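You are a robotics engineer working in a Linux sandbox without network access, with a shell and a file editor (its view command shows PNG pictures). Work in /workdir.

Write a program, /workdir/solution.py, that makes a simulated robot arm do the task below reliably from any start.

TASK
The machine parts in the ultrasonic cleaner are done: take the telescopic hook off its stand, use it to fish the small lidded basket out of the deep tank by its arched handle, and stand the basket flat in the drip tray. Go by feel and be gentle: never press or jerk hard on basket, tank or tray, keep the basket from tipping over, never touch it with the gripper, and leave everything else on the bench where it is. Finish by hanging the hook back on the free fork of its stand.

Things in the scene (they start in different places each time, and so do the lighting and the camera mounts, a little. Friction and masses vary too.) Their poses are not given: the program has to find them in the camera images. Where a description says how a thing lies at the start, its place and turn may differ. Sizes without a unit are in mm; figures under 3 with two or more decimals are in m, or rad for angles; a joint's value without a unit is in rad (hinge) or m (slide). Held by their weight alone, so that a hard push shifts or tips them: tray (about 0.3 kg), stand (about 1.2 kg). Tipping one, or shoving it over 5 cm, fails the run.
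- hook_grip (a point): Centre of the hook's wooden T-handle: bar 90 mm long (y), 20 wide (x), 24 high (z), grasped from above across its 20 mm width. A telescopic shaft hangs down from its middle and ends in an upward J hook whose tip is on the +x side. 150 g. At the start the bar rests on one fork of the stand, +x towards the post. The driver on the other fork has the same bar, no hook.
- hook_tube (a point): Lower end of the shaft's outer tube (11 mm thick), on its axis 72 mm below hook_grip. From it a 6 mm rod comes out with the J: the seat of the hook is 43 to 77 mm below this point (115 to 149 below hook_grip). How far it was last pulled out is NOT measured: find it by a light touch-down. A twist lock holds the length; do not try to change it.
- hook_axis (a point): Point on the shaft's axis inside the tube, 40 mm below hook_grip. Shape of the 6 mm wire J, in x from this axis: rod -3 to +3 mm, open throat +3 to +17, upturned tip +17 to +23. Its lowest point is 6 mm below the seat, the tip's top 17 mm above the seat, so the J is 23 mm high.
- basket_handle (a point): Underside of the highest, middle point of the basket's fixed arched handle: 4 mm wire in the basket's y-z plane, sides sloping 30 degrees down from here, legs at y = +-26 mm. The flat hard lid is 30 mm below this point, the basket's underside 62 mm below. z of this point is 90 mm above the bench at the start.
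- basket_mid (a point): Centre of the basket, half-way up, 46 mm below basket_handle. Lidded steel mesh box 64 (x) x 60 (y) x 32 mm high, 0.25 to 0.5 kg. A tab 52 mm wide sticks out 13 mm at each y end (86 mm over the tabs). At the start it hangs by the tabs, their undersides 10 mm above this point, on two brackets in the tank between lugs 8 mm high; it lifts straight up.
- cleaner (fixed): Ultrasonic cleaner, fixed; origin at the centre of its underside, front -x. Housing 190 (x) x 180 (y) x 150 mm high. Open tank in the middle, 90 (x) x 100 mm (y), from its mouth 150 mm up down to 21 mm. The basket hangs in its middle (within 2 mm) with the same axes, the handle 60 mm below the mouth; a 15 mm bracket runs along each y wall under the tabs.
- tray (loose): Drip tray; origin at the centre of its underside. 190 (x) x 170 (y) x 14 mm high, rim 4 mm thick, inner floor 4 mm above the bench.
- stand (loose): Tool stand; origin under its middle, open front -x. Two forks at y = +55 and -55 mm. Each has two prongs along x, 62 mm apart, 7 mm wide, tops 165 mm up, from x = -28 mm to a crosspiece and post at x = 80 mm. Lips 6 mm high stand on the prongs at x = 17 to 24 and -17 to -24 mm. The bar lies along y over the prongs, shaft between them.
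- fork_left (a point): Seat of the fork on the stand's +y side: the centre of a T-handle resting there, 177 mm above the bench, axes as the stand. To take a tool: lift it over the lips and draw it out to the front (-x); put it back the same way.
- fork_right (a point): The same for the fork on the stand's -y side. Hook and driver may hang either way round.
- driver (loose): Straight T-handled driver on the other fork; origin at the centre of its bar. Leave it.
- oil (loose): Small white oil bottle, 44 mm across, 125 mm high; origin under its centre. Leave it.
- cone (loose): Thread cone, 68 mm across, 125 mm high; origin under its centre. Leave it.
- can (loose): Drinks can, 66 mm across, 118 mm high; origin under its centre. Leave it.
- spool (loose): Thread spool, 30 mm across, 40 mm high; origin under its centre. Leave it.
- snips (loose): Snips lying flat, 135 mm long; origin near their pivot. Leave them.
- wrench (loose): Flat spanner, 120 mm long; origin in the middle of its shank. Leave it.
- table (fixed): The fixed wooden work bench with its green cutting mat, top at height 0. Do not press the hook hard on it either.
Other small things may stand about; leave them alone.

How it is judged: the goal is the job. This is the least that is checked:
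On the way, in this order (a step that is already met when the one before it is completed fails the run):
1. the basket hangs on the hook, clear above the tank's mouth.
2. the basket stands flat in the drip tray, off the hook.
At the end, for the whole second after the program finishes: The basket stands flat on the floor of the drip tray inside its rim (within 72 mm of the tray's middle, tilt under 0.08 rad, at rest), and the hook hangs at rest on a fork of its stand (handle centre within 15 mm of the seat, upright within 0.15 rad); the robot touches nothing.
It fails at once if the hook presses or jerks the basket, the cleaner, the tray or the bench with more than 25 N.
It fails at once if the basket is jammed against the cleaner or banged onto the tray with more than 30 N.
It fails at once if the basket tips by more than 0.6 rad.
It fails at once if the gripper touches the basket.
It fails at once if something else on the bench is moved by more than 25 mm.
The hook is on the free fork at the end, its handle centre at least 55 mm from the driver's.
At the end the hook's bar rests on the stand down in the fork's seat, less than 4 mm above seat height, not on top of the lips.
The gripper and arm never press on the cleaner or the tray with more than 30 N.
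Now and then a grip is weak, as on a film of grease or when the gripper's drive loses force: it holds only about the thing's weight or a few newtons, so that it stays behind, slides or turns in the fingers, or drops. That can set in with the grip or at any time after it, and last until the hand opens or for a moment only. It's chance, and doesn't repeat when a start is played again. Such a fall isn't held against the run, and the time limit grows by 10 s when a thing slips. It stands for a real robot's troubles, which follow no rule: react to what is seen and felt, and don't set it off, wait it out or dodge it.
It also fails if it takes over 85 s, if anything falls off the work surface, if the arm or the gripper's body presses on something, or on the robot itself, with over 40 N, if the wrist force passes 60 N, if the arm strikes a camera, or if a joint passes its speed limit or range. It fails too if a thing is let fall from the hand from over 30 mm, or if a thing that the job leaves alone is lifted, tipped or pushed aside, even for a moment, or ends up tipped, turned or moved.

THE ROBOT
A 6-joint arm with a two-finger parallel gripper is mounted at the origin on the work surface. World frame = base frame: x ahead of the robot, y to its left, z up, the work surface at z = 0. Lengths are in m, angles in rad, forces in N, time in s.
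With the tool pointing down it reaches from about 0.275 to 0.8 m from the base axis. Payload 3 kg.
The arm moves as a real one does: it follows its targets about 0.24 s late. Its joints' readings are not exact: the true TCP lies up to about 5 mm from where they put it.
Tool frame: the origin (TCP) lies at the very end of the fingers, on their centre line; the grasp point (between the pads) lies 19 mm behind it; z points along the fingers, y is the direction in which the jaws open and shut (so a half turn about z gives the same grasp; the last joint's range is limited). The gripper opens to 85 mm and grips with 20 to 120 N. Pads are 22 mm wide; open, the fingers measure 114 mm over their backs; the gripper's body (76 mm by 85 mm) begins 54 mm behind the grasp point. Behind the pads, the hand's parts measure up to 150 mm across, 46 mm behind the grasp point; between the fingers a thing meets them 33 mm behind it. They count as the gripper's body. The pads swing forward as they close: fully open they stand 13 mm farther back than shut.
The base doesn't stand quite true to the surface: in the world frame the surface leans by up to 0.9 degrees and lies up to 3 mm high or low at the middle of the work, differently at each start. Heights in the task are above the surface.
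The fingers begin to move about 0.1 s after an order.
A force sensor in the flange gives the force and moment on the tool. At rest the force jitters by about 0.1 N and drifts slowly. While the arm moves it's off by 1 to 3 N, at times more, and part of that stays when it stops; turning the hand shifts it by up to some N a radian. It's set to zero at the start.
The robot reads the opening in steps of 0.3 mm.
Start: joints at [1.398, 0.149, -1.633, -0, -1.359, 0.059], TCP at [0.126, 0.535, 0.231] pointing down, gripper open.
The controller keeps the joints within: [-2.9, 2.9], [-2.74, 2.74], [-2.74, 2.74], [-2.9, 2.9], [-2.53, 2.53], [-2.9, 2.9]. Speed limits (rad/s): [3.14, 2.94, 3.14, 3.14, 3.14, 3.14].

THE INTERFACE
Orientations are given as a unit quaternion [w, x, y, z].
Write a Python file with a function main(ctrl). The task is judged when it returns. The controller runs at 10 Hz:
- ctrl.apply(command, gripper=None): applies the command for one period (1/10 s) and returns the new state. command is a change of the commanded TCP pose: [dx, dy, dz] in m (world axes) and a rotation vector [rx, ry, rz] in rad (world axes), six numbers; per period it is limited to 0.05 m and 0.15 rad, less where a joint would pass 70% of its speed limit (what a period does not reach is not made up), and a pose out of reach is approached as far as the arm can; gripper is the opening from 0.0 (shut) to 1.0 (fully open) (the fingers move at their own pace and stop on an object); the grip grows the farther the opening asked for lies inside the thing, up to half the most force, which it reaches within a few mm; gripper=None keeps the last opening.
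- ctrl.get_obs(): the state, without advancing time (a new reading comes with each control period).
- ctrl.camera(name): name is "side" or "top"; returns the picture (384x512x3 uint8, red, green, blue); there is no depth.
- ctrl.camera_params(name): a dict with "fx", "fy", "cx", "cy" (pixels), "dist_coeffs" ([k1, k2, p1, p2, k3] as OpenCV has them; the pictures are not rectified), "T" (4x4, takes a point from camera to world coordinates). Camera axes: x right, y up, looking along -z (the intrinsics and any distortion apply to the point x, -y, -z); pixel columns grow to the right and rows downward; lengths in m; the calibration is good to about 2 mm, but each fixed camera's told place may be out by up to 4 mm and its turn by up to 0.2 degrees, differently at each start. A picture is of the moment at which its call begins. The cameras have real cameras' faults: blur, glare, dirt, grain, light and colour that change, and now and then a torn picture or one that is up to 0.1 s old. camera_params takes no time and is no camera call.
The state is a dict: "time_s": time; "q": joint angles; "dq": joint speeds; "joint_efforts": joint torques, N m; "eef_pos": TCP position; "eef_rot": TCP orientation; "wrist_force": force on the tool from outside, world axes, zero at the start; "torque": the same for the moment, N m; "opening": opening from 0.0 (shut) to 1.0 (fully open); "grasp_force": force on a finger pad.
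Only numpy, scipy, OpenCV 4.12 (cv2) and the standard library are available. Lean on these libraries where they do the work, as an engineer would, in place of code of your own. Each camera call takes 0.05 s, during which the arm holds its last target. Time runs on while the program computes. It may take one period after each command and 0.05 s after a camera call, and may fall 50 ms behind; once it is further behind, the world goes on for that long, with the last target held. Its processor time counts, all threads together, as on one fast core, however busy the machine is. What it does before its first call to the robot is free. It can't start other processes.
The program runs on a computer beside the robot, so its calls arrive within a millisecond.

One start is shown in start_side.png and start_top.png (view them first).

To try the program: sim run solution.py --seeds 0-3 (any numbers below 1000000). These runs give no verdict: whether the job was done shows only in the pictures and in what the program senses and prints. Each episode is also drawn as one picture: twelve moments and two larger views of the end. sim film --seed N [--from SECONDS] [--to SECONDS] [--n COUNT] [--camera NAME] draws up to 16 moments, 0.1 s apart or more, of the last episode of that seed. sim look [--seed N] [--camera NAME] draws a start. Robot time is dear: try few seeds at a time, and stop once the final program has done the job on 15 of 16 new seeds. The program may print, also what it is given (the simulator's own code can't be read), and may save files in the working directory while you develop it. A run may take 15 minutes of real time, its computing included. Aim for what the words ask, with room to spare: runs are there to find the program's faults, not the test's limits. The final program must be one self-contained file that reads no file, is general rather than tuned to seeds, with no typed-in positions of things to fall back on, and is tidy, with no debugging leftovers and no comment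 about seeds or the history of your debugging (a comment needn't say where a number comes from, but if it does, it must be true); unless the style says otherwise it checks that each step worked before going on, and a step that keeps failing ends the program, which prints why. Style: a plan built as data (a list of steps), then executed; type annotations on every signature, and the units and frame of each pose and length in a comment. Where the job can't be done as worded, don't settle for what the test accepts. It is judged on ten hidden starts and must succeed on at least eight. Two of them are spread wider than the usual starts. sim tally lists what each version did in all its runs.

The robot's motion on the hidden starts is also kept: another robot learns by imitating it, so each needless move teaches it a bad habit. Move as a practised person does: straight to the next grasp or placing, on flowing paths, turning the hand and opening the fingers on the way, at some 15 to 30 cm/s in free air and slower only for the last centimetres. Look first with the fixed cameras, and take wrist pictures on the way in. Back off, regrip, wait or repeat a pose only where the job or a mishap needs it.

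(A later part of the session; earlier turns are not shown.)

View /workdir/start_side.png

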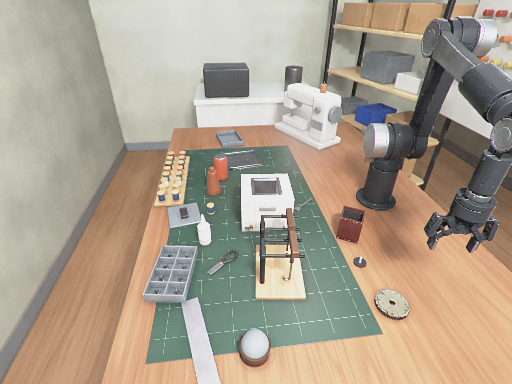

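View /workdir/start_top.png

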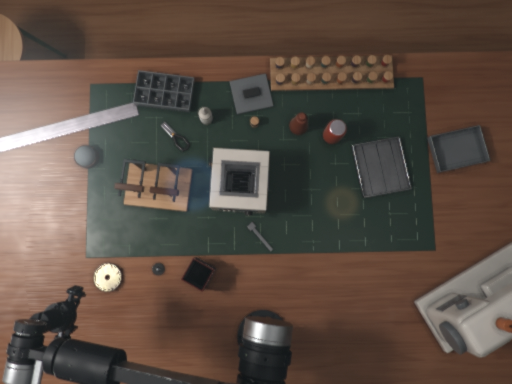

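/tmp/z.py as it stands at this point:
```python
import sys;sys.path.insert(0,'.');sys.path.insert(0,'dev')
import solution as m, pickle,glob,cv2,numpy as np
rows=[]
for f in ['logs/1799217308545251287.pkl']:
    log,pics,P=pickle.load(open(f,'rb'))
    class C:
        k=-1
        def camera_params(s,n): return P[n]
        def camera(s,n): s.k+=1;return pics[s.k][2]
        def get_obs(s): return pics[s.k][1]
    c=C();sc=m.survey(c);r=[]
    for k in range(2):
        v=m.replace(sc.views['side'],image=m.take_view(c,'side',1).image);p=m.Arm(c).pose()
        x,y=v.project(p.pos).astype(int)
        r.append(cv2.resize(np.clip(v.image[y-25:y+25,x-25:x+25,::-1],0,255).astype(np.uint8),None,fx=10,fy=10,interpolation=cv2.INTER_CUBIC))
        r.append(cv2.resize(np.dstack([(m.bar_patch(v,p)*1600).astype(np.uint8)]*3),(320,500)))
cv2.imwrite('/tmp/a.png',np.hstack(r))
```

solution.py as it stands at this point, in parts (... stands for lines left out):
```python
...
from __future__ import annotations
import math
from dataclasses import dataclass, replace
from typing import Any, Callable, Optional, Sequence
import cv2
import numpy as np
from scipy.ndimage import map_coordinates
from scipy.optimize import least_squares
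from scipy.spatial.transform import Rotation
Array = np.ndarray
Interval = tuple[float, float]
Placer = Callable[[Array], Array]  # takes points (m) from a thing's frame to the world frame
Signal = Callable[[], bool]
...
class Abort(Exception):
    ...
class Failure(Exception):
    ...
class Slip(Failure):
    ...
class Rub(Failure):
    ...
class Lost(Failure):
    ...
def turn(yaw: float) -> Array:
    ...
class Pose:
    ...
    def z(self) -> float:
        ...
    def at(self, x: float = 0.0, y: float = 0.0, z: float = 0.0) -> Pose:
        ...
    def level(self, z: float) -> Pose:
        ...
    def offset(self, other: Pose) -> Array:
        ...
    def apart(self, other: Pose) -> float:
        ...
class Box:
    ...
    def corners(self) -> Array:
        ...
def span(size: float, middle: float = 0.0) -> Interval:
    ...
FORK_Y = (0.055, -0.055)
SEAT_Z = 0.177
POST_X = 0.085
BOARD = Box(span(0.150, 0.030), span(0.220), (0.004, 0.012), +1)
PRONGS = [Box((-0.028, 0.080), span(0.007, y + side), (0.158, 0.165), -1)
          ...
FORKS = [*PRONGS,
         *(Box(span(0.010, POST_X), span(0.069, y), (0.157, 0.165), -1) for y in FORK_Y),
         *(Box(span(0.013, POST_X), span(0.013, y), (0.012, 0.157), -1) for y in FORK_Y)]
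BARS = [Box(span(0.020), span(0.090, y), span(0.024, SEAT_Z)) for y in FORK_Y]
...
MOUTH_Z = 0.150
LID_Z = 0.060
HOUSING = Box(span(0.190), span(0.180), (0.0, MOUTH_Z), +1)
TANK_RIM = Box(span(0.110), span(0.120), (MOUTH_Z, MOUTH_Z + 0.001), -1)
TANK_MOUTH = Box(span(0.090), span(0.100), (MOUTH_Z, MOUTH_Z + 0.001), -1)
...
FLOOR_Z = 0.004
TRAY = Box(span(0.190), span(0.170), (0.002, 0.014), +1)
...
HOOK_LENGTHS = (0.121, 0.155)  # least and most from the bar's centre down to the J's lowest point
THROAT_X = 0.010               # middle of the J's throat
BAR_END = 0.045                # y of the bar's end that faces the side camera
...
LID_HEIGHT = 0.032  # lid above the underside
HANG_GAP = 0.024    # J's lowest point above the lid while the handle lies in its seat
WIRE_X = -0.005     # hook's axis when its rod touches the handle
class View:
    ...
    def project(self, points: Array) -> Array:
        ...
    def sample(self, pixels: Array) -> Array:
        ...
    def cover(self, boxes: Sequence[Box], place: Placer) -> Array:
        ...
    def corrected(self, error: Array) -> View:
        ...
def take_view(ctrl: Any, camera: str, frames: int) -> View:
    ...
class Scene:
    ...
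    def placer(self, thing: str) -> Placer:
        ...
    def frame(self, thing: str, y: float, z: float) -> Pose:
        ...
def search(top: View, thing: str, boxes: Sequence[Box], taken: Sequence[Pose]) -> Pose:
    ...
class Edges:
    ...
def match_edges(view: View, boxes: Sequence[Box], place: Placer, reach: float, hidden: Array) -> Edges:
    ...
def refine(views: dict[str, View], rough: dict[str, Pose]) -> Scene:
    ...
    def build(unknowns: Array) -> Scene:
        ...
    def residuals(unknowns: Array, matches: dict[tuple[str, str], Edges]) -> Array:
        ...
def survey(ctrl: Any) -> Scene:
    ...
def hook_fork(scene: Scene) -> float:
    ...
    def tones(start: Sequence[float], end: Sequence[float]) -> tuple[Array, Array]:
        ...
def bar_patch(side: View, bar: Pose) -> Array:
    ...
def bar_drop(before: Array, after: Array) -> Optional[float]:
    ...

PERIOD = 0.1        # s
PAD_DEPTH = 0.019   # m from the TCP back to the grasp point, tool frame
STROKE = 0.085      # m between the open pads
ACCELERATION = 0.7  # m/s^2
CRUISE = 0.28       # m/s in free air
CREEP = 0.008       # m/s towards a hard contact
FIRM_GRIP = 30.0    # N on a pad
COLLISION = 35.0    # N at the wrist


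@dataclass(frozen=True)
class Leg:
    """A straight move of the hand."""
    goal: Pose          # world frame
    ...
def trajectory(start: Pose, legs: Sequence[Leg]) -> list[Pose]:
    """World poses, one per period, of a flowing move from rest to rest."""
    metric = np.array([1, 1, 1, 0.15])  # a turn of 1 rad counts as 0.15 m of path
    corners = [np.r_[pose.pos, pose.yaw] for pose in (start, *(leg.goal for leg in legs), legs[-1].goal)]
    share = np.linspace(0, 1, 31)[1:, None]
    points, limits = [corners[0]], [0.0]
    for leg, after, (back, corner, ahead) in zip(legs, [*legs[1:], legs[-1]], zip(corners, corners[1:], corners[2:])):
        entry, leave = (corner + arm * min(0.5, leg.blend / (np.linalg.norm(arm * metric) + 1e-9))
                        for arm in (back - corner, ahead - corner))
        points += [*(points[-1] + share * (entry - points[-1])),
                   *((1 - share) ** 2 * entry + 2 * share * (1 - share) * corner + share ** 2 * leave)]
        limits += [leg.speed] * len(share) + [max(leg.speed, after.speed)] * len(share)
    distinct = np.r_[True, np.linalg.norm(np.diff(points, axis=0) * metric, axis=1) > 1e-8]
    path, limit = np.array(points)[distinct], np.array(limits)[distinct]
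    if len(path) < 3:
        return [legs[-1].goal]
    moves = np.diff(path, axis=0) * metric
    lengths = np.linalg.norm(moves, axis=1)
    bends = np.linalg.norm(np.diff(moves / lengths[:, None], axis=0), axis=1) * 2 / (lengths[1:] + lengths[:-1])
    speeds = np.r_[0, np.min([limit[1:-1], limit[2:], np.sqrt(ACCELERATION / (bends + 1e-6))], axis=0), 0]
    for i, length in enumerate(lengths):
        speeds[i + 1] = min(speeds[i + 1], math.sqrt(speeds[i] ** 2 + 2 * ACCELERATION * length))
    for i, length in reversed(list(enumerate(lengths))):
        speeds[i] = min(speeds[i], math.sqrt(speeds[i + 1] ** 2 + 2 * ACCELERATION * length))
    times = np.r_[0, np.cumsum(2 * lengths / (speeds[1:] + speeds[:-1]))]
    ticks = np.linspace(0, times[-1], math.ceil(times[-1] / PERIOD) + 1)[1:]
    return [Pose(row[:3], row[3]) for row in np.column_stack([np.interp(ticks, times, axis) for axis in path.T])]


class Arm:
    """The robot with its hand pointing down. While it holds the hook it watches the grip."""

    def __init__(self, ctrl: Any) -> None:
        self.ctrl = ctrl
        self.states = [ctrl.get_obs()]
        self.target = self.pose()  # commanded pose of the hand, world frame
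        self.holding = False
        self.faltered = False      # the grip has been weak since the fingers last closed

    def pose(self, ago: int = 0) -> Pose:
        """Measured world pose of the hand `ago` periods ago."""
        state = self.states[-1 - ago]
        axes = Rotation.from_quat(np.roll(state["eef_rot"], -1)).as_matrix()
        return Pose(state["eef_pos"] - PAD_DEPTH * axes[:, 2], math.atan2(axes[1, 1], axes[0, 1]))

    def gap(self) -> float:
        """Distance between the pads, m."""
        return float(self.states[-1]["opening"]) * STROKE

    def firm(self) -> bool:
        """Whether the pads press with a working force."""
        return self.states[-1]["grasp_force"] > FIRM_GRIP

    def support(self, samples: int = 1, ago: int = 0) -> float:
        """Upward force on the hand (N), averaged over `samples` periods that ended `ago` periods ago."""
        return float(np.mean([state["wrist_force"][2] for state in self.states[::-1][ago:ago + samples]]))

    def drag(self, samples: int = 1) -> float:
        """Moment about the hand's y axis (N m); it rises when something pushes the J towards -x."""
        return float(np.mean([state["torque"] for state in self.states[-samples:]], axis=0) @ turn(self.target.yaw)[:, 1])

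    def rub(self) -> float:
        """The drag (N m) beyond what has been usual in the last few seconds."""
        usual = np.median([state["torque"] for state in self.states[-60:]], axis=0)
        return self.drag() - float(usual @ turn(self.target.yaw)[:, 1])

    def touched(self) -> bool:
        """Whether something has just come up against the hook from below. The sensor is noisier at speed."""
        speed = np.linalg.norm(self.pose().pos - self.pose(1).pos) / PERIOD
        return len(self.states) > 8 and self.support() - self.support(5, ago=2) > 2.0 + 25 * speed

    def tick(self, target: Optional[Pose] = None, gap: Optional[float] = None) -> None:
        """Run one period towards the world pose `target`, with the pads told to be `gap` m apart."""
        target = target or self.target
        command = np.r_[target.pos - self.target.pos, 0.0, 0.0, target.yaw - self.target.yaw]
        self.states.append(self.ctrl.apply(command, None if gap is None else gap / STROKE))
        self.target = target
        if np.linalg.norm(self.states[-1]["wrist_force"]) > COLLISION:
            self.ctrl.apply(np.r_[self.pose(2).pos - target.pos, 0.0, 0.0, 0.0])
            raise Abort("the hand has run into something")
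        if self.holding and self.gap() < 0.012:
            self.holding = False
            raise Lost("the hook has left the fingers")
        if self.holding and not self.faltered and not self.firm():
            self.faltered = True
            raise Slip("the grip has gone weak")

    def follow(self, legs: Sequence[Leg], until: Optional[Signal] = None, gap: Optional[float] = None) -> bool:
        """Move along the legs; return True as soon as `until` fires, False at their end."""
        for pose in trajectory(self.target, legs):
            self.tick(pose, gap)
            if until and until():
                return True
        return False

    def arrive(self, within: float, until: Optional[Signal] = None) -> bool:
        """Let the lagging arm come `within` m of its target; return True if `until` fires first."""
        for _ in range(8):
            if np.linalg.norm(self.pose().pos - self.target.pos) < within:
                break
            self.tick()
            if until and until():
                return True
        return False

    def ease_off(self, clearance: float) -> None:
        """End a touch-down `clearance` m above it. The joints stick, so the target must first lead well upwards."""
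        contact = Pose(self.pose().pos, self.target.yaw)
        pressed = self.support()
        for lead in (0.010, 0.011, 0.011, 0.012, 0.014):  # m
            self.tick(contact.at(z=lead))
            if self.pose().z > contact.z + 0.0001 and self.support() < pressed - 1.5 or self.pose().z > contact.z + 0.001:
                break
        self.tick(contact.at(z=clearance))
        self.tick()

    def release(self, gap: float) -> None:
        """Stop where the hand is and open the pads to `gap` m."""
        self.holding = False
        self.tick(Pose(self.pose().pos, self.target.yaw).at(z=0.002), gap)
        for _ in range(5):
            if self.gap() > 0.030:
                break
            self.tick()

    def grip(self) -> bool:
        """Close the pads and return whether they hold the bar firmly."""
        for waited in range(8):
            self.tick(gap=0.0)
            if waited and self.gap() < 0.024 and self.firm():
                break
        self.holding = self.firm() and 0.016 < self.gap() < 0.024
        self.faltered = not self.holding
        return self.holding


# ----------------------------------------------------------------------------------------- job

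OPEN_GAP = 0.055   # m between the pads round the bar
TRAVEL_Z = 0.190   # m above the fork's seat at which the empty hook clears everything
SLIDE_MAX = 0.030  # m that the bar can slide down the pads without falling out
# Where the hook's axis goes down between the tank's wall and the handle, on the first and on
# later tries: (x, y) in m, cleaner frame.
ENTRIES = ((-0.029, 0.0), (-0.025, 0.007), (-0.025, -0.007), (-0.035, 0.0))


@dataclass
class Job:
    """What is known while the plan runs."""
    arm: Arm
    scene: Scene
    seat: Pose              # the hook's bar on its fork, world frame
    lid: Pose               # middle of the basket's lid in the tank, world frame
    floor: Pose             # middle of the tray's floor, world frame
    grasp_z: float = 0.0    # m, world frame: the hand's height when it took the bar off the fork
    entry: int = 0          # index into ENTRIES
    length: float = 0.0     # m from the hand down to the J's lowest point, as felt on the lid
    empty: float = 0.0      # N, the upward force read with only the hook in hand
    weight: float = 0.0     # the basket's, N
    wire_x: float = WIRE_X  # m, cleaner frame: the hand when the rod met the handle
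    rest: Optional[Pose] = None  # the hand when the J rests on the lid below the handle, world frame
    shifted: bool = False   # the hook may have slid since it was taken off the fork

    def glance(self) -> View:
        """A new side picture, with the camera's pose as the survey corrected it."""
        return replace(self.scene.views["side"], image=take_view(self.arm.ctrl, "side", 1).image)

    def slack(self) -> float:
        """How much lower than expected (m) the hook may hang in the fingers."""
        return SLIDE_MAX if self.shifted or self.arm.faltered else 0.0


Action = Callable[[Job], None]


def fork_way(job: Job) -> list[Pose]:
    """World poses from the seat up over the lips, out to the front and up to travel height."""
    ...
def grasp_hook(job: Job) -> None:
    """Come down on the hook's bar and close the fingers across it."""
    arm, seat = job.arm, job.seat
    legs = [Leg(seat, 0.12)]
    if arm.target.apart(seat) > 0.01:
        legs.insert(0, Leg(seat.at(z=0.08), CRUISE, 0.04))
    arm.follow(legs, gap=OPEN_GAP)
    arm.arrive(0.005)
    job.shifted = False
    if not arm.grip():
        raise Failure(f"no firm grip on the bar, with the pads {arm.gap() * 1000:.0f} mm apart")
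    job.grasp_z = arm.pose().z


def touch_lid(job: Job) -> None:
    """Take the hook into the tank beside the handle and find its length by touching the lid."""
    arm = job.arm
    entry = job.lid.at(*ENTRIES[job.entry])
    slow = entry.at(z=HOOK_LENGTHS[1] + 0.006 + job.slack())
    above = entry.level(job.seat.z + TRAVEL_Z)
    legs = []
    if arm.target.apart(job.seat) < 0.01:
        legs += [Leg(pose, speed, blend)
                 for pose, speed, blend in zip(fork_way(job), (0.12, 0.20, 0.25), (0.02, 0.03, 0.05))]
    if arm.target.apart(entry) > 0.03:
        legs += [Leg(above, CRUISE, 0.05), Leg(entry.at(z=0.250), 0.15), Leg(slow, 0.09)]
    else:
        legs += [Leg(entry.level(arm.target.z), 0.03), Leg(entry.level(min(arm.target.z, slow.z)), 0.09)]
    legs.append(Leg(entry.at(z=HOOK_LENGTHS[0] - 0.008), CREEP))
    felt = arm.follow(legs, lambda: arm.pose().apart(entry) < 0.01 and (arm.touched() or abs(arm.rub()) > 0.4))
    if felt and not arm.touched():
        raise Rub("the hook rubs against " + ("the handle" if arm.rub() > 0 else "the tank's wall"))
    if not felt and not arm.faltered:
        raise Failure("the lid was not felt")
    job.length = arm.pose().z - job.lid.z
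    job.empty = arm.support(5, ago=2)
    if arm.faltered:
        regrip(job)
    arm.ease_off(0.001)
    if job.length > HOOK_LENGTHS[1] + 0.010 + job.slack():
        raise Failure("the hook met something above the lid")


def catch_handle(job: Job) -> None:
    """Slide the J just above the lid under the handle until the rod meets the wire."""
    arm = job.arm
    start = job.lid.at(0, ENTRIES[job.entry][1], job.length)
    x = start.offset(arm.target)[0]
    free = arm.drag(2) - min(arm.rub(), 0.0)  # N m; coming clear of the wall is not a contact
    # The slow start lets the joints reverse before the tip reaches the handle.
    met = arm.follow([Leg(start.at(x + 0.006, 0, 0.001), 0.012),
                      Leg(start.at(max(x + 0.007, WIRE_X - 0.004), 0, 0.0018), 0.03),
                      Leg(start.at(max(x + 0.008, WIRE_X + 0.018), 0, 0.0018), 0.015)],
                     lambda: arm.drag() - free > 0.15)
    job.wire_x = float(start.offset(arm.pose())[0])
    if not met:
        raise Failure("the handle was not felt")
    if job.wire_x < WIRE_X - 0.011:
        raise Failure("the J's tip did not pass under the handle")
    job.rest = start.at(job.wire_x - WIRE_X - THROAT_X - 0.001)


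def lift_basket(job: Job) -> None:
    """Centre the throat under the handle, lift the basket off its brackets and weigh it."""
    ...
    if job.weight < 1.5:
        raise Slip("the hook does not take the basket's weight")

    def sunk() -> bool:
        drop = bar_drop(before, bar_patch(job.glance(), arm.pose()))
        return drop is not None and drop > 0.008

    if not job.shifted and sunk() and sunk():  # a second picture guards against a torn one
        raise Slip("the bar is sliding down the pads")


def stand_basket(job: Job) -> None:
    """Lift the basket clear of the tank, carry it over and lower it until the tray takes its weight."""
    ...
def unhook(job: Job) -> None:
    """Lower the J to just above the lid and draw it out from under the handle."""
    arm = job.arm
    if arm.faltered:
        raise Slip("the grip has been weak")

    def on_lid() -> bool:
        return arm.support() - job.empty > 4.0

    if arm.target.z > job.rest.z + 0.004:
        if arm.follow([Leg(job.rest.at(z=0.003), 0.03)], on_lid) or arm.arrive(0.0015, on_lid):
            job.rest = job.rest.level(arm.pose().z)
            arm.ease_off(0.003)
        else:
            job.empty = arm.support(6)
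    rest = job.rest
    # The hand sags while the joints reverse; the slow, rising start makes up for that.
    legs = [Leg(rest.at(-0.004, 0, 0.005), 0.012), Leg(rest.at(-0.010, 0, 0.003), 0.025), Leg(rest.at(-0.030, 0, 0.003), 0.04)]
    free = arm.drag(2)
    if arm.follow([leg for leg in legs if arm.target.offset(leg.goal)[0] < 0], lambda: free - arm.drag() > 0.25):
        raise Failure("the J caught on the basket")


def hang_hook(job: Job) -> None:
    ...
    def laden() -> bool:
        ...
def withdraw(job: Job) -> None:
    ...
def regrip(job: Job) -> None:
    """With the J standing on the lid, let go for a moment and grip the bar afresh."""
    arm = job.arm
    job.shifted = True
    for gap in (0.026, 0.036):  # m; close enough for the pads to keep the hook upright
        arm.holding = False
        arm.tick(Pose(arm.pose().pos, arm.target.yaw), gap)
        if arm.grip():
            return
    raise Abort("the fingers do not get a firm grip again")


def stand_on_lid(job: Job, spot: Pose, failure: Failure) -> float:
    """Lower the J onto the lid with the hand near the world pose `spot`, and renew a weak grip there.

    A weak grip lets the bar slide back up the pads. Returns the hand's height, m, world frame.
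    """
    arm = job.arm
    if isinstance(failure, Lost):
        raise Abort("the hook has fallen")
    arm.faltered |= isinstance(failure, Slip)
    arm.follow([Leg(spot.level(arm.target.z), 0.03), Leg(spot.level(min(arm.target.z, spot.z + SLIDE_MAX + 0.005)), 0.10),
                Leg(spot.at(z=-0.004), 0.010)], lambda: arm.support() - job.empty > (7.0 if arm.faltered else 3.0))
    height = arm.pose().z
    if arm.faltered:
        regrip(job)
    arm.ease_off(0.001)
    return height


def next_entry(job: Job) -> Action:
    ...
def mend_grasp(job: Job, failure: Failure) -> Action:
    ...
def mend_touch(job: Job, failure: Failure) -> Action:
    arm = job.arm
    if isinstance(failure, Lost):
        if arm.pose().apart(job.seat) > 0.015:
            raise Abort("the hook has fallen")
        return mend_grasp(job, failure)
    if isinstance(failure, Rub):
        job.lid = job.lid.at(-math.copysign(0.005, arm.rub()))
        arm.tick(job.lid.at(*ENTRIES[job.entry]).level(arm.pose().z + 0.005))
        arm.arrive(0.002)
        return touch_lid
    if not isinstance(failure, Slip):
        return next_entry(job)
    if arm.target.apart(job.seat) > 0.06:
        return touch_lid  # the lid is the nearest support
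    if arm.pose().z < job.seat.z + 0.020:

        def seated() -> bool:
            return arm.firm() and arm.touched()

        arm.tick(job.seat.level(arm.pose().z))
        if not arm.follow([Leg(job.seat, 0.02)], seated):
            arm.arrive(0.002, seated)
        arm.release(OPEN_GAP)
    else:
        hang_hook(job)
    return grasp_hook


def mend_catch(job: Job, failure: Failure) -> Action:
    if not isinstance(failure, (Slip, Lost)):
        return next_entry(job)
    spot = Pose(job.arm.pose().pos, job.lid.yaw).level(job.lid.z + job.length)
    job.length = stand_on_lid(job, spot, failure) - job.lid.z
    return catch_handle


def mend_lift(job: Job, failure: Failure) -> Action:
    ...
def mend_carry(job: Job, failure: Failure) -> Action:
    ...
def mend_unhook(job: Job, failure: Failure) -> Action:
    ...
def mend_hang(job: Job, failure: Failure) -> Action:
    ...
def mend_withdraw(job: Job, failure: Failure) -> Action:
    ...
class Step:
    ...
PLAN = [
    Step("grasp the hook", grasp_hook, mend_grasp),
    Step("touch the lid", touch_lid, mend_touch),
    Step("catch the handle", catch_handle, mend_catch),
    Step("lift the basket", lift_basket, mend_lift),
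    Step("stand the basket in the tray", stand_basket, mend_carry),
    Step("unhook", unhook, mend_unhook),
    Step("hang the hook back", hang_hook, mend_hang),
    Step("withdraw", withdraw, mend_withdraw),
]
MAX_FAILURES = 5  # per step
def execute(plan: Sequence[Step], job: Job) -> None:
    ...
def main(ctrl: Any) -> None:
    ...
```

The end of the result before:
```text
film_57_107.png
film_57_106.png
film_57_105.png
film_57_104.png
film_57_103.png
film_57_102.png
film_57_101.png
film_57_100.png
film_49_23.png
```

```bash
cd /workdir; python3 - <<'E'
s=open('solution.py').read()
def rep(a,b,n=1):
    global s
    assert s.count(a)==n,(a,s.count(a))
    s=s.replace(a,b)
rep('''        self.faltered = False      # the grip has been weak since the fingers last closed
''','''        self.weak = False          # the pads hold the bar, but with too little force
        self.slid = False          # the bar may have slid in the fingers since it left the fork
''')
rep('''    def firm(self) -> bool:
        """Whether the pads press with a working force."""
        return self.states[-1]["grasp_force"] > FIRM_GRIP

''','')
i=s.index('    def tick(');j=s.index('    def follow(')
s=s[:i]+'''    def tick(self, target: Optional[Pose] = None, gap: Optional[float] = None) -> None:
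        """Run one period towards the world pose `target`, with the pads told to be `gap` m apart."""
        target = target or self.target
        step = target.pos - self.target.pos
        step *= MAX_STEP / max(np.linalg.norm(step), MAX_STEP)
        state = self.ctrl.apply(np.r_[step, 0.0, 0.0, target.yaw - self.target.yaw], None if gap is None else gap / STROKE)
        self.states.append(state)
        self.target = Pose(self.target.pos + step, target.yaw)
        if np.linalg.norm(state["wrist_force"]) > COLLISION:
            self.ctrl.apply(np.r_[self.pose(2).pos - self.target.pos, 0.0, 0.0, 0.0])
            raise Abort("the hand has run into something")
        was_weak, self.weak = self.weak, state["grasp_force"] < FIRM_GRIP
        if self.holding and self.gap() < 0.012:
            self.holding = False
            raise Lost("the hook has left the fingers")
        if self.holding and self.weak and not was_weak:
            self.slid = True
            raise Slip("the grip has gone weak")

    def here(self) -> Pose:
        """A world-frame target that stops the hand where it is."""
        return Pose(self.pose().pos, self.target.yaw)

'''+s[j:]
rep("# the pads hold the bar, but with too little force","# the pads press with too little force to rely on")
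rep("self.weak = False ","self.weak = True  ")
rep("FIRM_GRIP = 30.0 ","MAX_STEP = 0.04     # m per period, which the controller passes on in full\nFIRM_GRIP = 30.0 ")
i=s.index('    def ease_off(');j=s.index('# ----------------------------------------------------------------------------------------- job')
s=s[:i]+'''    def ease_off(self, clearance: float) -> None:
        """End a touch-down `clearance` m above it. The joints stick, so the target must first lead well upwards."""
        contact, pressed = self.here(), self.support()
        for lead in (0.010, 0.011, 0.011, 0.012, 0.014):  # m
            self.tick(contact.at(z=lead))
            risen = self.pose().z - contact.z
            if risen > 0.001 or (risen > 0.0001 and self.support() < pressed - 1.5):
                break
        self.tick(contact.at(z=clearance))
        self.tick()

    def release(self, gap: float) -> None:
        """Stop the hand and open the pads towards `gap` m, until they are clear of the bar."""
        self.holding = False
        spot = self.here().at(z=0.002)
        for _ in range(6):
            self.tick(spot, gap)
            if self.gap() > 0.030:
                break

    def grip(self) -> bool:
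        """Close the pads and return whether they hold the bar firmly."""
        self.tick(gap=0.0)
        for _ in range(7):
            self.tick()
            if not self.weak and 0.016 < self.gap() < 0.024:
                self.holding = True
                break
        return self.holding

    def slack(self) -> float:
        """How much lower than expected (m) the hook may hang in the fingers."""
        return SLIDE_MAX if self.slid else 0.0


'''+s[j:]
rep("SLIDE_MAX = 0.030  # m that the bar can slide down the pads without falling out\n","")
rep("COLLISION = 35.0 ","SLIDE_MAX = 0.030   # m that the bar can slide down the pads without falling out\nCOLLISION = 35.0 ")
rep("    shifted: bool = False   # the hook may have slid since it was taken off the fork\n","")
rep('''
    def slack(self) -> float:
        """How much lower than expected (m) the hook may hang in the fingers."""
        return SLIDE_MAX if self.shifted or self.arm.faltered else 0.0
''','')
s=s.replace("job.slack()","arm.slack()").replace("job.shifted","arm.slid")
rep("((-0.029, 0.0),","((-0.028, 0.0),")
rep("rest.at(-0.004, 0, 0.005), 0.012), Leg(rest.at(-0.010, 0, 0.003), 0.025), Leg","rest.at(-0.004, 0, 0.006), 0.012), Leg(rest.at(-0.010, 0, 0.003), 0.025),\n            Leg")
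i=s.index('def touch_lid(');j=s.index('def catch_handle(')
s=s[:i]+'''def touch_lid(job: Job) -> None:
    """Take the hook into the tank beside the handle and find its length by touching the lid."""
    arm = job.arm
    entry = job.lid.at(*ENTRIES[job.entry])
    highest = entry.at(z=HOOK_LENGTHS[1] + 0.006)  # the touch comes between these two world poses
    lowest = entry.at(z=HOOK_LENGTHS[0] - 0.008)
    slow = highest.at(z=arm.slack())
    legs = []
    if arm.target.apart(job.seat) < 0.01:
        over, front, top = fork_way(job)
        legs += [Leg(over, 0.12, 0.02), Leg(front, 0.20, 0.03), Leg(top, 0.25, 0.05)]
    if arm.target.apart(entry) > 0.03:
        legs += [Leg(entry.level(job.seat.z + TRAVEL_Z), CRUISE, 0.05), Leg(entry.at(z=0.250), 0.15), Leg(slow, 0.09)]
    else:
        legs += [Leg(entry.level(arm.target.z), 0.03), Leg(entry.level(min(arm.target.z, slow.z)), 0.09)]

    def felt() -> bool:
        if arm.pose().apart(entry) > 0.01:
            return False
        yielding = arm.weak and arm.target.z < highest.z and arm.support(3) - arm.support(6, ago=4) > 1.6
        if arm.touched() or yielding:
            return True
        if abs(arm.rub()) > 0.4:
            raise Rub("the hook rubs against " + ("the handle" if arm.rub() > 0 else "the tank's wall"))
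        return False

    def sinking() -> bool:
        """A weak grip cushions the touch and will not hold for long, so the extra caution is dropped."""
        return arm.weak and highest.z + 0.005 < arm.target.z < slow.z + 0.002

    met = arm.follow([*legs, Leg(lowest, CREEP)], lambda: felt() or sinking())
    if met and not felt():
        met = arm.follow([Leg(highest, 0.06), Leg(lowest, CREEP)], felt)
    if not met and not arm.weak:
        raise Failure("the lid was not felt")
    job.length = arm.pose().z - job.lid.z
    job.empty = arm.support(5, ago=3)
    if arm.weak:
        regrip(job)
    arm.ease_off(0.001)
    if job.length > HOOK_LENGTHS[1] + 0.010 + arm.slack():
        raise Failure("the hook met something above the lid")


'''+s[j:]
rep('''    if arm.faltered:
        raise Slip("the grip has been weak")''','''    if arm.weak:
        raise Slip("the grip is still weak")''')
rep('''        arm.tick(Pose(arm.pose().pos, arm.target.yaw), gap)''','''        arm.tick(arm.here(), gap)''')
rep('''    arm.faltered |= isinstance(failure, Slip)
''','''    greasy = isinstance(failure, Slip) and not arm.slid  # it slips although the pads press as usual
    arm.slid |= greasy
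''')
rep('''    arm.follow([Leg(spot.level(arm.target.z), 0.03), Leg(spot.level(min(arm.target.z, spot.z + SLIDE_MAX + 0.005)), 0.10),
                Leg(spot.at(z=-0.004), 0.010)], lambda: arm.support() - job.empty > (7.0 if arm.faltered else 3.0))
    height = arm.pose().z
    if arm.faltered:''','''    slow = spot.level(min(arm.target.z, spot.z + SLIDE_MAX + 0.005))
    arm.follow([Leg(spot.level(arm.target.z), 0.03), Leg(slow, 0.10), Leg(spot.at(z=-0.004), 0.010)],
               lambda: arm.support() - job.empty > (7.0 if arm.weak or greasy else 3.0))
    height = arm.pose().z
    if arm.weak or greasy:''')
rep("return arm.firm() and arm.touched()","return not arm.weak and arm.touched()")
rep('''    else:
        hang_hook(job)
''','''    else:
        arm.tick(arm.here())
        hang_hook(job)
''')
rep("Pose(job.arm.pose().pos, job.lid.yaw).level","job.arm.here().level")
open('solution.py','w').write(s)
E
grep -n "faltered\|firm()" solution.py; sed -n '/^# -* job/,$p' solution.py
```

```text
# ----------------------------------------------------------------------------------------- job

OPEN_GAP = 0.055   # m between the pads round the bar
TRAVEL_Z = 0.190   # m above the fork's seat at which the empty hook clears everything
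# Where the hook's axis goes down between the tank's wall and the handle, on the first and on
# later tries: (x, y) in m, cleaner frame.
ENTRIES = ((-0.028, 0.0), (-0.025, 0.007), (-0.025, -0.007), (-0.035, 0.0))


@dataclass
class Job:
    """What is known while the plan runs."""
    arm: Arm
    scene: Scene
    seat: Pose              # the hook's bar on its fork, world frame
    lid: Pose               # middle of the basket's lid in the tank, world frame
    floor: Pose             # middle of the tray's floor, world frame
    grasp_z: float = 0.0    # m, world frame: the hand's height when it took the bar off the fork
    entry: int = 0          # index into ENTRIES
    length: float = 0.0     # m from the hand down to the J's lowest point, as felt on the lid
    empty: float = 0.0      # N, the upward force read with only the hook in hand
    weight: float = 0.0     # the basket's, N
    wire_x: float = WIRE_X  # m, cleaner frame: the hand when the rod met the handle
    rest: Optional[Pose] = None  # the hand when the J rests on the lid below the handle, world frame

    def glance(self) -> View:
        """A new side picture, with the camera's pose as the survey corrected it."""
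        return replace(self.scene.views["side"], image=take_view(self.arm.ctrl, "side", 1).image)


Action = Callable[[Job], None]


def fork_way(job: Job) -> list[Pose]:
    """World poses from the seat up over the lips, out to the front and up to travel height."""
    return [job.seat.at(z=0.060), job.seat.at(-0.035, 0, 0.110), job.seat.at(-0.035, 0, TRAVEL_Z)]


def grasp_hook(job: Job) -> None:
    """Come down on the hook's bar and close the fingers across it."""
    arm, seat = job.arm, job.seat
    legs = [Leg(seat, 0.12)]
    if arm.target.apart(seat) > 0.01:
        legs.insert(0, Leg(seat.at(z=0.08), CRUISE, 0.04))
    arm.follow(legs, gap=OPEN_GAP)
    arm.arrive(0.005)
    arm.slid = False
    if not arm.grip():
        raise Failure(f"no firm grip on the bar, with the pads {arm.gap() * 1000:.0f} mm apart")
    job.grasp_z = arm.pose().z


def touch_lid(job: Job) -> None:
    """Take the hook into the tank beside the handle and find its length by touching the lid."""
    arm = job.arm
    entry = job.lid.at(*ENTRIES[job.entry])
    highest = entry.at(z=HOOK_LENGTHS[1] + 0.006)  # the touch comes between these two world poses
    lowest = entry.at(z=HOOK_LENGTHS[0] - 0.008)
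    slow = highest.at(z=arm.slack())
    legs = []
    if arm.target.apart(job.seat) < 0.01:
        over, front, top = fork_way(job)
        legs += [Leg(over, 0.12, 0.02), Leg(front, 0.20, 0.03), Leg(top, 0.25, 0.05)]
    if arm.target.apart(entry) > 0.03:
        legs += [Leg(entry.level(job.seat.z + TRAVEL_Z), CRUISE, 0.05), Leg(entry.at(z=0.250), 0.15), Leg(slow, 0.09)]
    else:
        legs += [Leg(entry.level(arm.target.z), 0.03), Leg(entry.level(min(arm.target.z, slow.z)), 0.09)]

    def felt() -> bool:
        if arm.pose().apart(entry) > 0.01:
            return False
        yielding = arm.weak and arm.target.z < highest.z and arm.support(3) - arm.support(6, ago=4) > 1.6
        if arm.touched() or yielding:
            return True
        if abs(arm.rub()) > 0.4:
            raise Rub("the hook rubs against " + ("the handle" if arm.rub() > 0 else "the tank's wall"))
        return False

    def sinking() -> bool:
        """A weak grip cushions the touch and will not hold for long, so the extra caution is dropped."""
        return arm.weak and highest.z + 0.005 < arm.target.z < slow.z + 0.002

    met = arm.follow([*legs, Leg(lowest, CREEP)], lambda: felt() or sinking())
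    if met and not felt():
        met = arm.follow([Leg(highest, 0.06), Leg(lowest, CREEP)], felt)
    if not met and not arm.weak:
        raise Failure("the lid was not felt")
    job.length = arm.pose().z - job.lid.z
    job.empty = arm.support(5, ago=3)
    if arm.weak:
        regrip(job)
    arm.ease_off(0.001)
    if job.length > HOOK_LENGTHS[1] + 0.010 + arm.slack():
        raise Failure("the hook met something above the lid")


def catch_handle(job: Job) -> None:
    """Slide the J just above the lid under the handle until the rod meets the wire."""
    arm = job.arm
    start = job.lid.at(0, ENTRIES[job.entry][1], job.length)
    x = start.offset(arm.target)[0]
    free = arm.drag(2) - min(arm.rub(), 0.0)  # N m; coming clear of the wall is not a contact
    # The slow start lets the joints reverse before the tip reaches the handle.
    met = arm.follow([Leg(start.at(x + 0.006, 0, 0.001), 0.012),
                      Leg(start.at(max(x + 0.007, WIRE_X - 0.004), 0, 0.0018), 0.03),
                      Leg(start.at(max(x + 0.008, WIRE_X + 0.018), 0, 0.0018), 0.015)],
                     lambda: arm.drag() - free > 0.15)
    job.wire_x = float(start.offset(arm.pose())[0])
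    if not met:
        raise Failure("the handle was not felt")
    if job.wire_x < WIRE_X - 0.011:
        raise Failure("the J's tip did not pass under the handle")
    job.rest = start.at(job.wire_x - WIRE_X - THROAT_X - 0.001)


def lift_basket(job: Job) -> None:
    """Centre the throat under the handle, lift the basket off its brackets and weigh it."""
    arm, rest = job.arm, job.rest
    empty = arm.support(5)
    arm.tick(rest.level(arm.target.z))
    before = bar_patch(job.glance(), arm.pose())
    if arm.follow([Leg(rest.at(z=0.016), 0.05), Leg(rest.at(z=HANG_GAP + 0.018), 0.03)],
                  lambda: empty - arm.support() > 10.0):
        raise Failure("the basket sticks")
    job.weight = empty - arm.support(3)
    if job.weight < 1.5:
        raise Slip("the hook does not take the basket's weight")

    def sunk() -> bool:
        drop = bar_drop(before, bar_patch(job.glance(), arm.pose()))
        return drop is not None and drop > 0.008

    if not arm.slid and sunk() and sunk():  # a second picture guards against a torn one
        raise Slip("the bar is sliding down the pads")


def stand_basket(job: Job) -> None:
    """Lift the basket clear of the tank, carry it over and lower it until the tray takes its weight."""
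    arm = job.arm
    hanging = job.length + HANG_GAP + LID_HEIGHT  # m from the hand down to the basket's underside
    bearing = math.atan2(job.floor.pos[1], job.floor.pos[0])
    yaw = min(job.lid.yaw, bearing + 0.9)  # keeps the last joint within its range
    down = Pose(job.floor.pos, yaw).at(-THROAT_X, 0, hanging)
    high = job.lid.z - LID_Z + MOUTH_Z + hanging + 0.045 + arm.slack() / 2
    legs = [Leg(down.level(min(arm.target.z, down.z + 0.010 + arm.slack())), 0.15)]
    if arm.target.apart(down) > 0.04:
        legs = [Leg(down.level(high), 0.22, 0.06), Leg(down.at(z=0.010 + arm.slack()), 0.15)]
    if arm.target.apart(job.rest) < 0.002:
        legs.insert(0, Leg(job.rest.level(high), 0.12, 0.025))
    arm.follow(legs)
    arm.arrive(0.012)
    loaded = arm.support(8)
    if not arm.follow([Leg(down.at(z=-0.020), 0.02)], lambda: arm.support() - loaded > max(0.65 * job.weight, 1.5)):
        raise Abort("the tray did not take the basket's weight")
    job.rest = down.level((arm.pose().z + arm.pose(1).z) / 2 - HANG_GAP)
    job.empty = loaded + job.weight


def unhook(job: Job) -> None:
    """Lower the J to just above the lid and draw it out from under the handle."""
    arm = job.arm
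    if arm.weak:
        raise Slip("the grip is still weak")

    def on_lid() -> bool:
        return arm.support() - job.empty > 4.0

    if arm.target.z > job.rest.z + 0.004:
        if arm.follow([Leg(job.rest.at(z=0.003), 0.03)], on_lid) or arm.arrive(0.0015, on_lid):
            job.rest = job.rest.level(arm.pose().z)
            arm.ease_off(0.003)
        else:
            job.empty = arm.support(6)
    rest = job.rest
    # The hand sags while the joints reverse; the slow, rising start makes up for that.
    legs = [Leg(rest.at(-0.004, 0, 0.006), 0.012), Leg(rest.at(-0.010, 0, 0.003), 0.025),
            Leg(rest.at(-0.030, 0, 0.003), 0.04)]
    free = arm.drag(2)
    if arm.follow([leg for leg in legs if arm.target.offset(leg.goal)[0] < 0], lambda: free - arm.drag() > 0.25):
        raise Failure("the J caught on the basket")


def hang_hook(job: Job) -> None:
    """Carry the hook back, lower it into the fork by feel and let go."""
    arm = job.arm
    # The error felt at the handle is partly common to the whole bench.
    seat = job.seat.at(float(np.clip((job.wire_x - WIRE_X) / 2, -0.003, 0.003))).level(job.grasp_z)
    over, front, top = fork_way(job)
    legs = [Leg(top, CRUISE, 0.05), Leg(front, 0.25, 0.03), Leg(seat.level(over.z), 0.20, 0.02),
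            Leg(seat.at(z=0.030), 0.10), Leg(seat.at(z=0.004 + 0.8 * arm.slack()), 0.05)]
    if arm.target.apart(job.floor) < 0.1:
        legs.insert(0, Leg(arm.target.level(top.z), 0.20, 0.05))
    elif arm.target.apart(top) < 0.05:
        legs = [leg for leg in legs if leg.goal.z < arm.target.z]

    def laden() -> bool:
        return arm.pose().apart(job.floor) < 0.1 and job.empty - arm.support(8) > max(0.75 * job.weight, 2.0)

    if legs and arm.follow(legs, laden):
        raise Failure("the basket is still on the hook")
    for aside in (0.0, -0.006, 0.006):  # m along the prongs
        spot = seat.at(aside)
        arm.follow([Leg(spot.level(arm.target.z), 0.03), Leg(spot.at(z=-0.007 - 0.5 * arm.slack()), CREEP)], arm.touched)
        if arm.slack() or arm.pose().z < seat.z + 0.003:
            arm.release(OPEN_GAP)
            return
        arm.ease_off(0.003)
    raise Slip("the bar stops too high all along the fork")


def withdraw(job: Job) -> None:
    """Take the open hand up and see that the hook has stayed on the fork."""
    arm = job.arm
    arm.follow([Leg(arm.target.level(job.seat.z + 0.075), 0.15)])
    if bar_drop(bar_patch(job.scene.views["side"], job.seat), bar_patch(job.glance(), job.seat)) is None:
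        raise Failure("the hook is not to be seen on its fork")


# ------------------------------------------------------------------------------------- mishaps
# Each mend_ function answers a step's failure and returns the step with which to go on.

def regrip(job: Job) -> None:
    """With the J standing on the lid, let go for a moment and grip the bar afresh."""
    arm = job.arm
    arm.slid = True
    for gap in (0.026, 0.036):  # m; close enough for the pads to keep the hook upright
        arm.holding = False
        arm.tick(arm.here(), gap)
        if arm.grip():
            return
    raise Abort("the fingers do not get a firm grip again")


def stand_on_lid(job: Job, spot: Pose, failure: Failure) -> float:
    """Lower the J onto the lid with the hand near the world pose `spot`, and renew a weak grip there.

    A weak grip lets the bar slide back up the pads. Returns the hand's height, m, world frame.
    """
    arm = job.arm
    if isinstance(failure, Lost):
        raise Abort("the hook has fallen")
    greasy = isinstance(failure, Slip) and not arm.slid  # it slips although the pads press as usual
    arm.slid |= greasy
    slow = spot.level(min(arm.target.z, spot.z + SLIDE_MAX + 0.005))
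    arm.follow([Leg(spot.level(arm.target.z), 0.03), Leg(slow, 0.10), Leg(spot.at(z=-0.004), 0.010)],
               lambda: arm.support() - job.empty > (7.0 if arm.weak or greasy else 3.0))
    height = arm.pose().z
    if arm.weak or greasy:
        regrip(job)
    arm.ease_off(0.001)
    return height


def next_entry(job: Job) -> Action:
    """Back away from the handle to go down at another place."""
    arm = job.arm
    back = job.lid.at(*ENTRIES[job.entry]).level(arm.target.z + 0.004)
    arm.follow([Leg(back, 0.03, 0.002), Leg(back.at(z=0.005), 0.03)])
    job.entry += 1
    if job.entry == len(ENTRIES):
        raise Abort("the J does not get under the handle")
    return touch_lid


def mend_grasp(job: Job, failure: Failure) -> Action:
    job.arm.release(OPEN_GAP)
    return grasp_hook


def mend_touch(job: Job, failure: Failure) -> Action:
    arm = job.arm
    if isinstance(failure, Lost):
        if arm.pose().apart(job.seat) > 0.015:
            raise Abort("the hook has fallen")
        return mend_grasp(job, failure)
    if isinstance(failure, Rub):
        job.lid = job.lid.at(-math.copysign(0.005, arm.rub()))
        arm.tick(job.lid.at(*ENTRIES[job.entry]).level(arm.pose().z + 0.005))
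        arm.arrive(0.002)
        return touch_lid
    if not isinstance(failure, Slip):
        return next_entry(job)
    if arm.target.apart(job.seat) > 0.06:
        return touch_lid  # the lid is the nearest support
    if arm.pose().z < job.seat.z + 0.020:

        def seated() -> bool:
            return not arm.weak and arm.touched()

        arm.tick(job.seat.level(arm.pose().z))
        if not arm.follow([Leg(job.seat, 0.02)], seated):
            arm.arrive(0.002, seated)
        arm.release(OPEN_GAP)
    else:
        arm.tick(arm.here())
        hang_hook(job)
    return grasp_hook


def mend_catch(job: Job, failure: Failure) -> Action:
    if not isinstance(failure, (Slip, Lost)):
        return next_entry(job)
    spot = job.arm.here().level(job.lid.z + job.length)
    job.length = stand_on_lid(job, spot, failure) - job.lid.z
    return catch_handle


def mend_lift(job: Job, failure: Failure) -> Action:
    job.length = stand_on_lid(job, job.rest, failure) - job.lid.z
    return catch_handle


def mend_carry(job: Job, failure: Failure) -> Action:
    if isinstance(failure, Lost):
        raise Abort("the hook has fallen with the basket")
    return stand_basket  # the tray is the nearest support


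def mend_unhook(job: Job, failure: Failure) -> Action:
    x = float(np.clip(job.rest.offset(job.arm.pose())[0], -0.024, 0.0))  # m; keeps the J over the lid
    job.rest = job.rest.level(stand_on_lid(job, job.rest.at(x), failure))
    return unhook


def mend_hang(job: Job, failure: Failure) -> Action:
    arm = job.arm
    if isinstance(failure, Lost):
        if arm.pose().apart(job.seat) > 0.015:
            raise Abort("the hook has fallen")
        arm.release(OPEN_GAP)
        return withdraw
    if not isinstance(failure, Slip):
        return stand_basket
    if arm.target.apart(job.floor) < 0.06:
        return mend_unhook(job, failure)
    arm.slid = True
    return hang_hook


def mend_withdraw(job: Job, failure: Failure) -> Action:
    return withdraw  # look again


# ---------------------------------------------------------------------------------------- plan

@dataclass(frozen=True)
class Step:
    name: str
    action: Action
    mend: Callable[[Job, Failure], Action]


PLAN = [
    Step("grasp the hook", grasp_hook, mend_grasp),
    Step("touch the lid", touch_lid, mend_touch),
    Step("catch the handle", catch_handle, mend_catch),
    Step("lift the basket", lift_basket, mend_lift),
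    Step("stand the basket in the tray", stand_basket, mend_carry),
    Step("unhook", unhook, mend_unhook),
    Step("hang the hook back", hang_hook, mend_hang),
    Step("withdraw", withdraw, mend_withdraw),
]
MAX_FAILURES = 5  # per step


def execute(plan: Sequence[Step], job: Job) -> None:
    """Run the steps in order; after a failure, mend it and go on from the step that the mending names."""
    actions = [step.action for step in plan]
    failures = [0] * len(plan)
    index, failure = 0, None
    while index < len(plan):
        step = plan[index]
        try:
            if failure is None:
                step.action(job)
                index += 1
            else:
                index, failure = actions.index(step.mend(job, failure)), None
        except Failure as error:
            print(f"{step.name}: {error}")
            failure = error
            failures[index] += 1
            if failures[index] == MAX_FAILURES:
                raise Abort(f"'{step.name}' keeps failing") from error


def main(ctrl: Any) -> None:
    try:
        scene = survey(ctrl)
        execute(PLAN, Job(Arm(ctrl), scene, seat=scene.frame("stand", hook_fork(scene), SEAT_Z),
                          lid=scene.frame("cleaner", 0.0, LID_Z), floor=scene.frame("tray", 0.0, FLOOR_Z)))
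    except Abort as reason:
        print(f"Stopped: {reason}.")
    else:
        print("Done: the basket stands in the tray and the hook hangs on its fork.")
```

```bash
cd /workdir; python3 - <<'E'
s=open('solution.py').read()
def rep(a,b,n=1):
    global s
    assert s.count(a)==n,(a,s.count(a))
    s=s.replace(a,b)
rep('''    if not arm.follow([Leg(down.at(z=-0.020), 0.02)], lambda: arm.support() - loaded > max(0.65 * job.weight, 1.5)):
''','''
    def unloaded() -> bool:
        """Whether the basket's weight has been off the hook for two periods."""
        return min(arm.support(), arm.support(ago=1)) - loaded > max(0.55 * job.weight, 1.2)

    if not arm.follow([Leg(down.at(z=-0.022), 0.02)], unloaded):
''')
rep("(arm.pose().z + arm.pose(1).z) / 2 - HANG_GAP","(arm.pose(1).z + arm.pose(2).z) / 2 - HANG_GAP")
rep("job.weight < 1.5","job.weight < 1.3")
rep("free - arm.drag() > 0.25","free - arm.drag() > 0.2")
rep('''    arm.follow([Leg(spot.level(arm.target.z), 0.03), Leg(slow, 0.10), Leg(spot.at(z=-0.004), 0.010)],
               lambda: arm.support() - job.empty > (7.0 if arm.weak or greasy else 3.0))
''','''    depth = 0.004 if arm.weak or greasy else 0.012  # m below `spot` at which to give up feeling for the lid
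    arm.follow([Leg(spot.level(arm.target.z), 0.03), Leg(slow, 0.10), Leg(spot.at(z=-depth), 0.010)],
               lambda: arm.support() - job.empty > (7.0 if arm.weak or greasy else 3.0))
''')
for n,d in (("mend_grasp","Open the hand and grasp again."),("mend_touch","Shift away from what rubs; answer a weak grip by making for the nearer of fork and lid."),
 ("mend_catch","Renew a weak grip on the lid; after a miss, go down at another place."),("mend_lift","Put the basket back on its brackets and catch it again."),
 ("mend_carry","Go on to the tray, the nearest support."),("mend_unhook","Feel for the lid again, renewing a weak grip there."),
 ("mend_hang","Set a basket that came along down again; answer a weak grip on its lid or at the fork."),("mend_withdraw","Look again.")):
    h="def %s(job: Job, failure: Failure) -> Action:\n"%n
    rep(h,h+'    """%s"""\n'%d)
rep("  # the tray is the nearest support","");rep("  # look again","");rep("  # the lid is the nearest support","")
rep("class Step:\n",'class Step:\n    """One part of the job, and how to answer its failure."""\n')
rep("def main(ctrl: Any) -> None:\n",'def main(ctrl: Any) -> None:\n    """Look, then work through the plan."""\n')
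open('solution.py','w').write(s)
E
cat > /tmp/z.py <<'E'
import sys;sys.path.insert(0,'dev')
import pickle,glob,numpy as np
out=[]
for f in sorted(glob.glob('logs/*'))[-22:]:
    log=pickle.load(open(f,'rb'))[0]
    T=[t for t,c,o in log];P=np.array([o['eef_pos'] for t,c,o in log]);F=np.array([o['wrist_force'][2] for t,c,o in log])
    if 'catch_hand' not in T: continue
    i=T.index('catch_hand');k=i-10+np.argmin(P[i-10:i,2])
    out.append(max((F[n]-F[n-6:n-1].mean())/(2+250*np.linalg.norm(P[n]-P[n-1])) for n in range(40,k-3) if np.linalg.norm(P[n,:2]-P[k,:2])<.01))
print(np.round(out,2))
E
python3 /tmp/z.py
mk(){ (cat solution.py dev/wrap.py; echo "FAULT=$2"; cat dev/inj.py) > $1; }
mk f1.py "('touch_lid',17,10,False,999)"; mk f2.py "('touch_lid',6,6,False,999)"; mk f3.py "('stand_bask',20,12,False,999)"
for a in "1 27" "2 28" "3 29"; do set -- $a; echo "== f$1"; sim run f$1.py --seeds $2 | grep -v -e drawn -e "1 run" -e printed; done
```

```text
[0.31 0.28 0.42 0.4  0.32 0.36 0.25 0.3  0.27 0.24 0.26 0.39 0.45 0.42
 0.24 0.32 0.42 0.48 0.36 0.35 0.46]
== f1
seed 27: ran (34.8 s, 0.4 s of it while the program computed)
  peaks (forces smoothed over 0.04 s; joint_speed as a share of its limit): {'wrist_N': 9.2, 'joint_speed': 0.31}
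    touch the lid: the grip has gone weak
    fault at 5.1
    touch the lid: the grip has gone weak
    Done: the basket stands in the tray and the hook hangs on its fork.
    logs/1799218670910465015.pkl len 146 wire 3.5 w 2.7 [([0.58, 0.1], -1), ([0.42, 0.37], 22), ([0.44, -0.38], -21)]
== f2
seed 28: ran (34.32 s, 0.37 s of it while the program computed)
  peaks (forces smoothed over 0.04 s; joint_speed as a share of its limit): {'wrist_N': 11.07, 'joint_speed': 0.22}
    fault at 4.0667
    touch the lid: the grip has gone weak
    Done: the basket stands in the tray and the hook hangs on its fork.
    logs/1799218778464066173.pkl len 147 wire 2.5 w 4.3 [([0.51, 0.04], 4), ([0.44, 0.42], -4), ([0.52, -0.22], 36)]
== f3
seed 29: ran (35.15 s, 0.4 s of it while the program computed)
  peaks (forces smoothed over 0.04 s; joint_speed as a share of its limit): {'wrist_N': 13.53, 'joint_speed': 0.23}
    fault at 14.2
    stand the basket in the tray: the grip has gone weak
    unhook: the grip is still weak
    Done: the basket stands in the tray and the hook hangs on its fork.
    logs/1799218881897352338.pkl len 156 wire 4.8 w 4.8 [([0.63, 0.09], -3), ([0.49, 0.42], -9), ([0.4, -0.34], -14)]
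```

```bash
cd /workdir; sim run solution.py --seeds 200-207 | grep -v -e printed
```

```text
seed 200: ran (31.79 s, 0.44 s of it while the program computed)
  peaks (forces smoothed over 0.04 s; joint_speed as a share of its limit): {'wrist_N': 10.0, 'joint_speed': 0.2}
    Done: the basket stands in the tray and the hook hangs on its fork.
seed 201: ran (33.82 s, 0.27 s of it while the program computed)
  peaks (forces smoothed over 0.04 s; joint_speed as a share of its limit): {'wrist_N': 12.47, 'joint_speed': 0.33}
    catch the handle: the J's tip did not pass under the handle
    touch the lid: the hook rubs against the handle
    Done: the basket stands in the tray and the hook hangs on its fork.
seed 202: ran (28.74 s, 0.29 s of it while the program computed)
  peaks (forces smoothed over 0.04 s; joint_speed as a share of its limit): {'wrist_N': 10.94, 'joint_speed': 0.33}
    Done: the basket stands in the tray and the hook hangs on its fork.
seed 203: ran (32.27 s, 0.32 s of it while the program computed)
  peaks (forces smoothed over 0.04 s; joint_speed as a share of its limit): {'wrist_N': 9.91, 'joint_speed': 0.25}
    touch the lid: the grip has gone weak
    Done: the basket stands in the tray and the hook hangs on its fork.
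seed 204: ran (28.15 s, 0.5 s of it while the program computed)
  peaks (forces smoothed over 0.04 s; joint_speed as a share of its limit): {'wrist_N': 9.64, 'joint_speed': 0.26}
    Done: the basket stands in the tray and the hook hangs on its fork.
seed 205: ran (28.07 s, 0.42 s of it while the program computed)
  peaks (forces smoothed over 0.04 s; joint_speed as a share of its limit): {'wrist_N': 8.0, 'joint_speed': 0.28}
    Done: the basket stands in the tray and the hook hangs on its fork.
seed 206: ran (29.46 s, 0.31 s of it while the program computed)
  peaks (forces smoothed over 0.04 s; joint_speed as a share of its limit): {'wrist_N': 10.4, 'joint_speed': 0.36}
    Done: the basket stands in the tray and the hook hangs on its fork.
seed 207: ran (43.03 s, 0.28 s of it while the program computed)
  peaks (forces smoothed over 0.04 s; joint_speed as a share of its limit): {'wrist_N': 9.86, 'joint_speed': 0.27}
    lift the basket: the hook does not take the basket's weight
    lift the basket: the hook does not take the basket's weight
    lift the basket: the hook does not take the basket's weight
    lift the basket: the hook does not take the basket's weight
    lift the basket: the hook does not take the basket's weight
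    Stopped: 'lift the basket' keeps failing.
seed 200 drawn, picture: /workdir/pics/film_68_200.png
seed 201 drawn, picture: /workdir/pics/film_68_201.png
seed 202 drawn, picture: /workdir/pics/film_68_202.png
seed 203 drawn, picture: /workdir/pics/film_68_203.png
seed 204 drawn, picture: /workdir/pics/film_68_204.png
seed 205 drawn, picture: /workdir/pics/film_68_205.png
seed 206 drawn, picture: /workdir/pics/film_68_206.png
seed 207 drawn, picture: /workdir/pics/film_68_207.png
8 run
```

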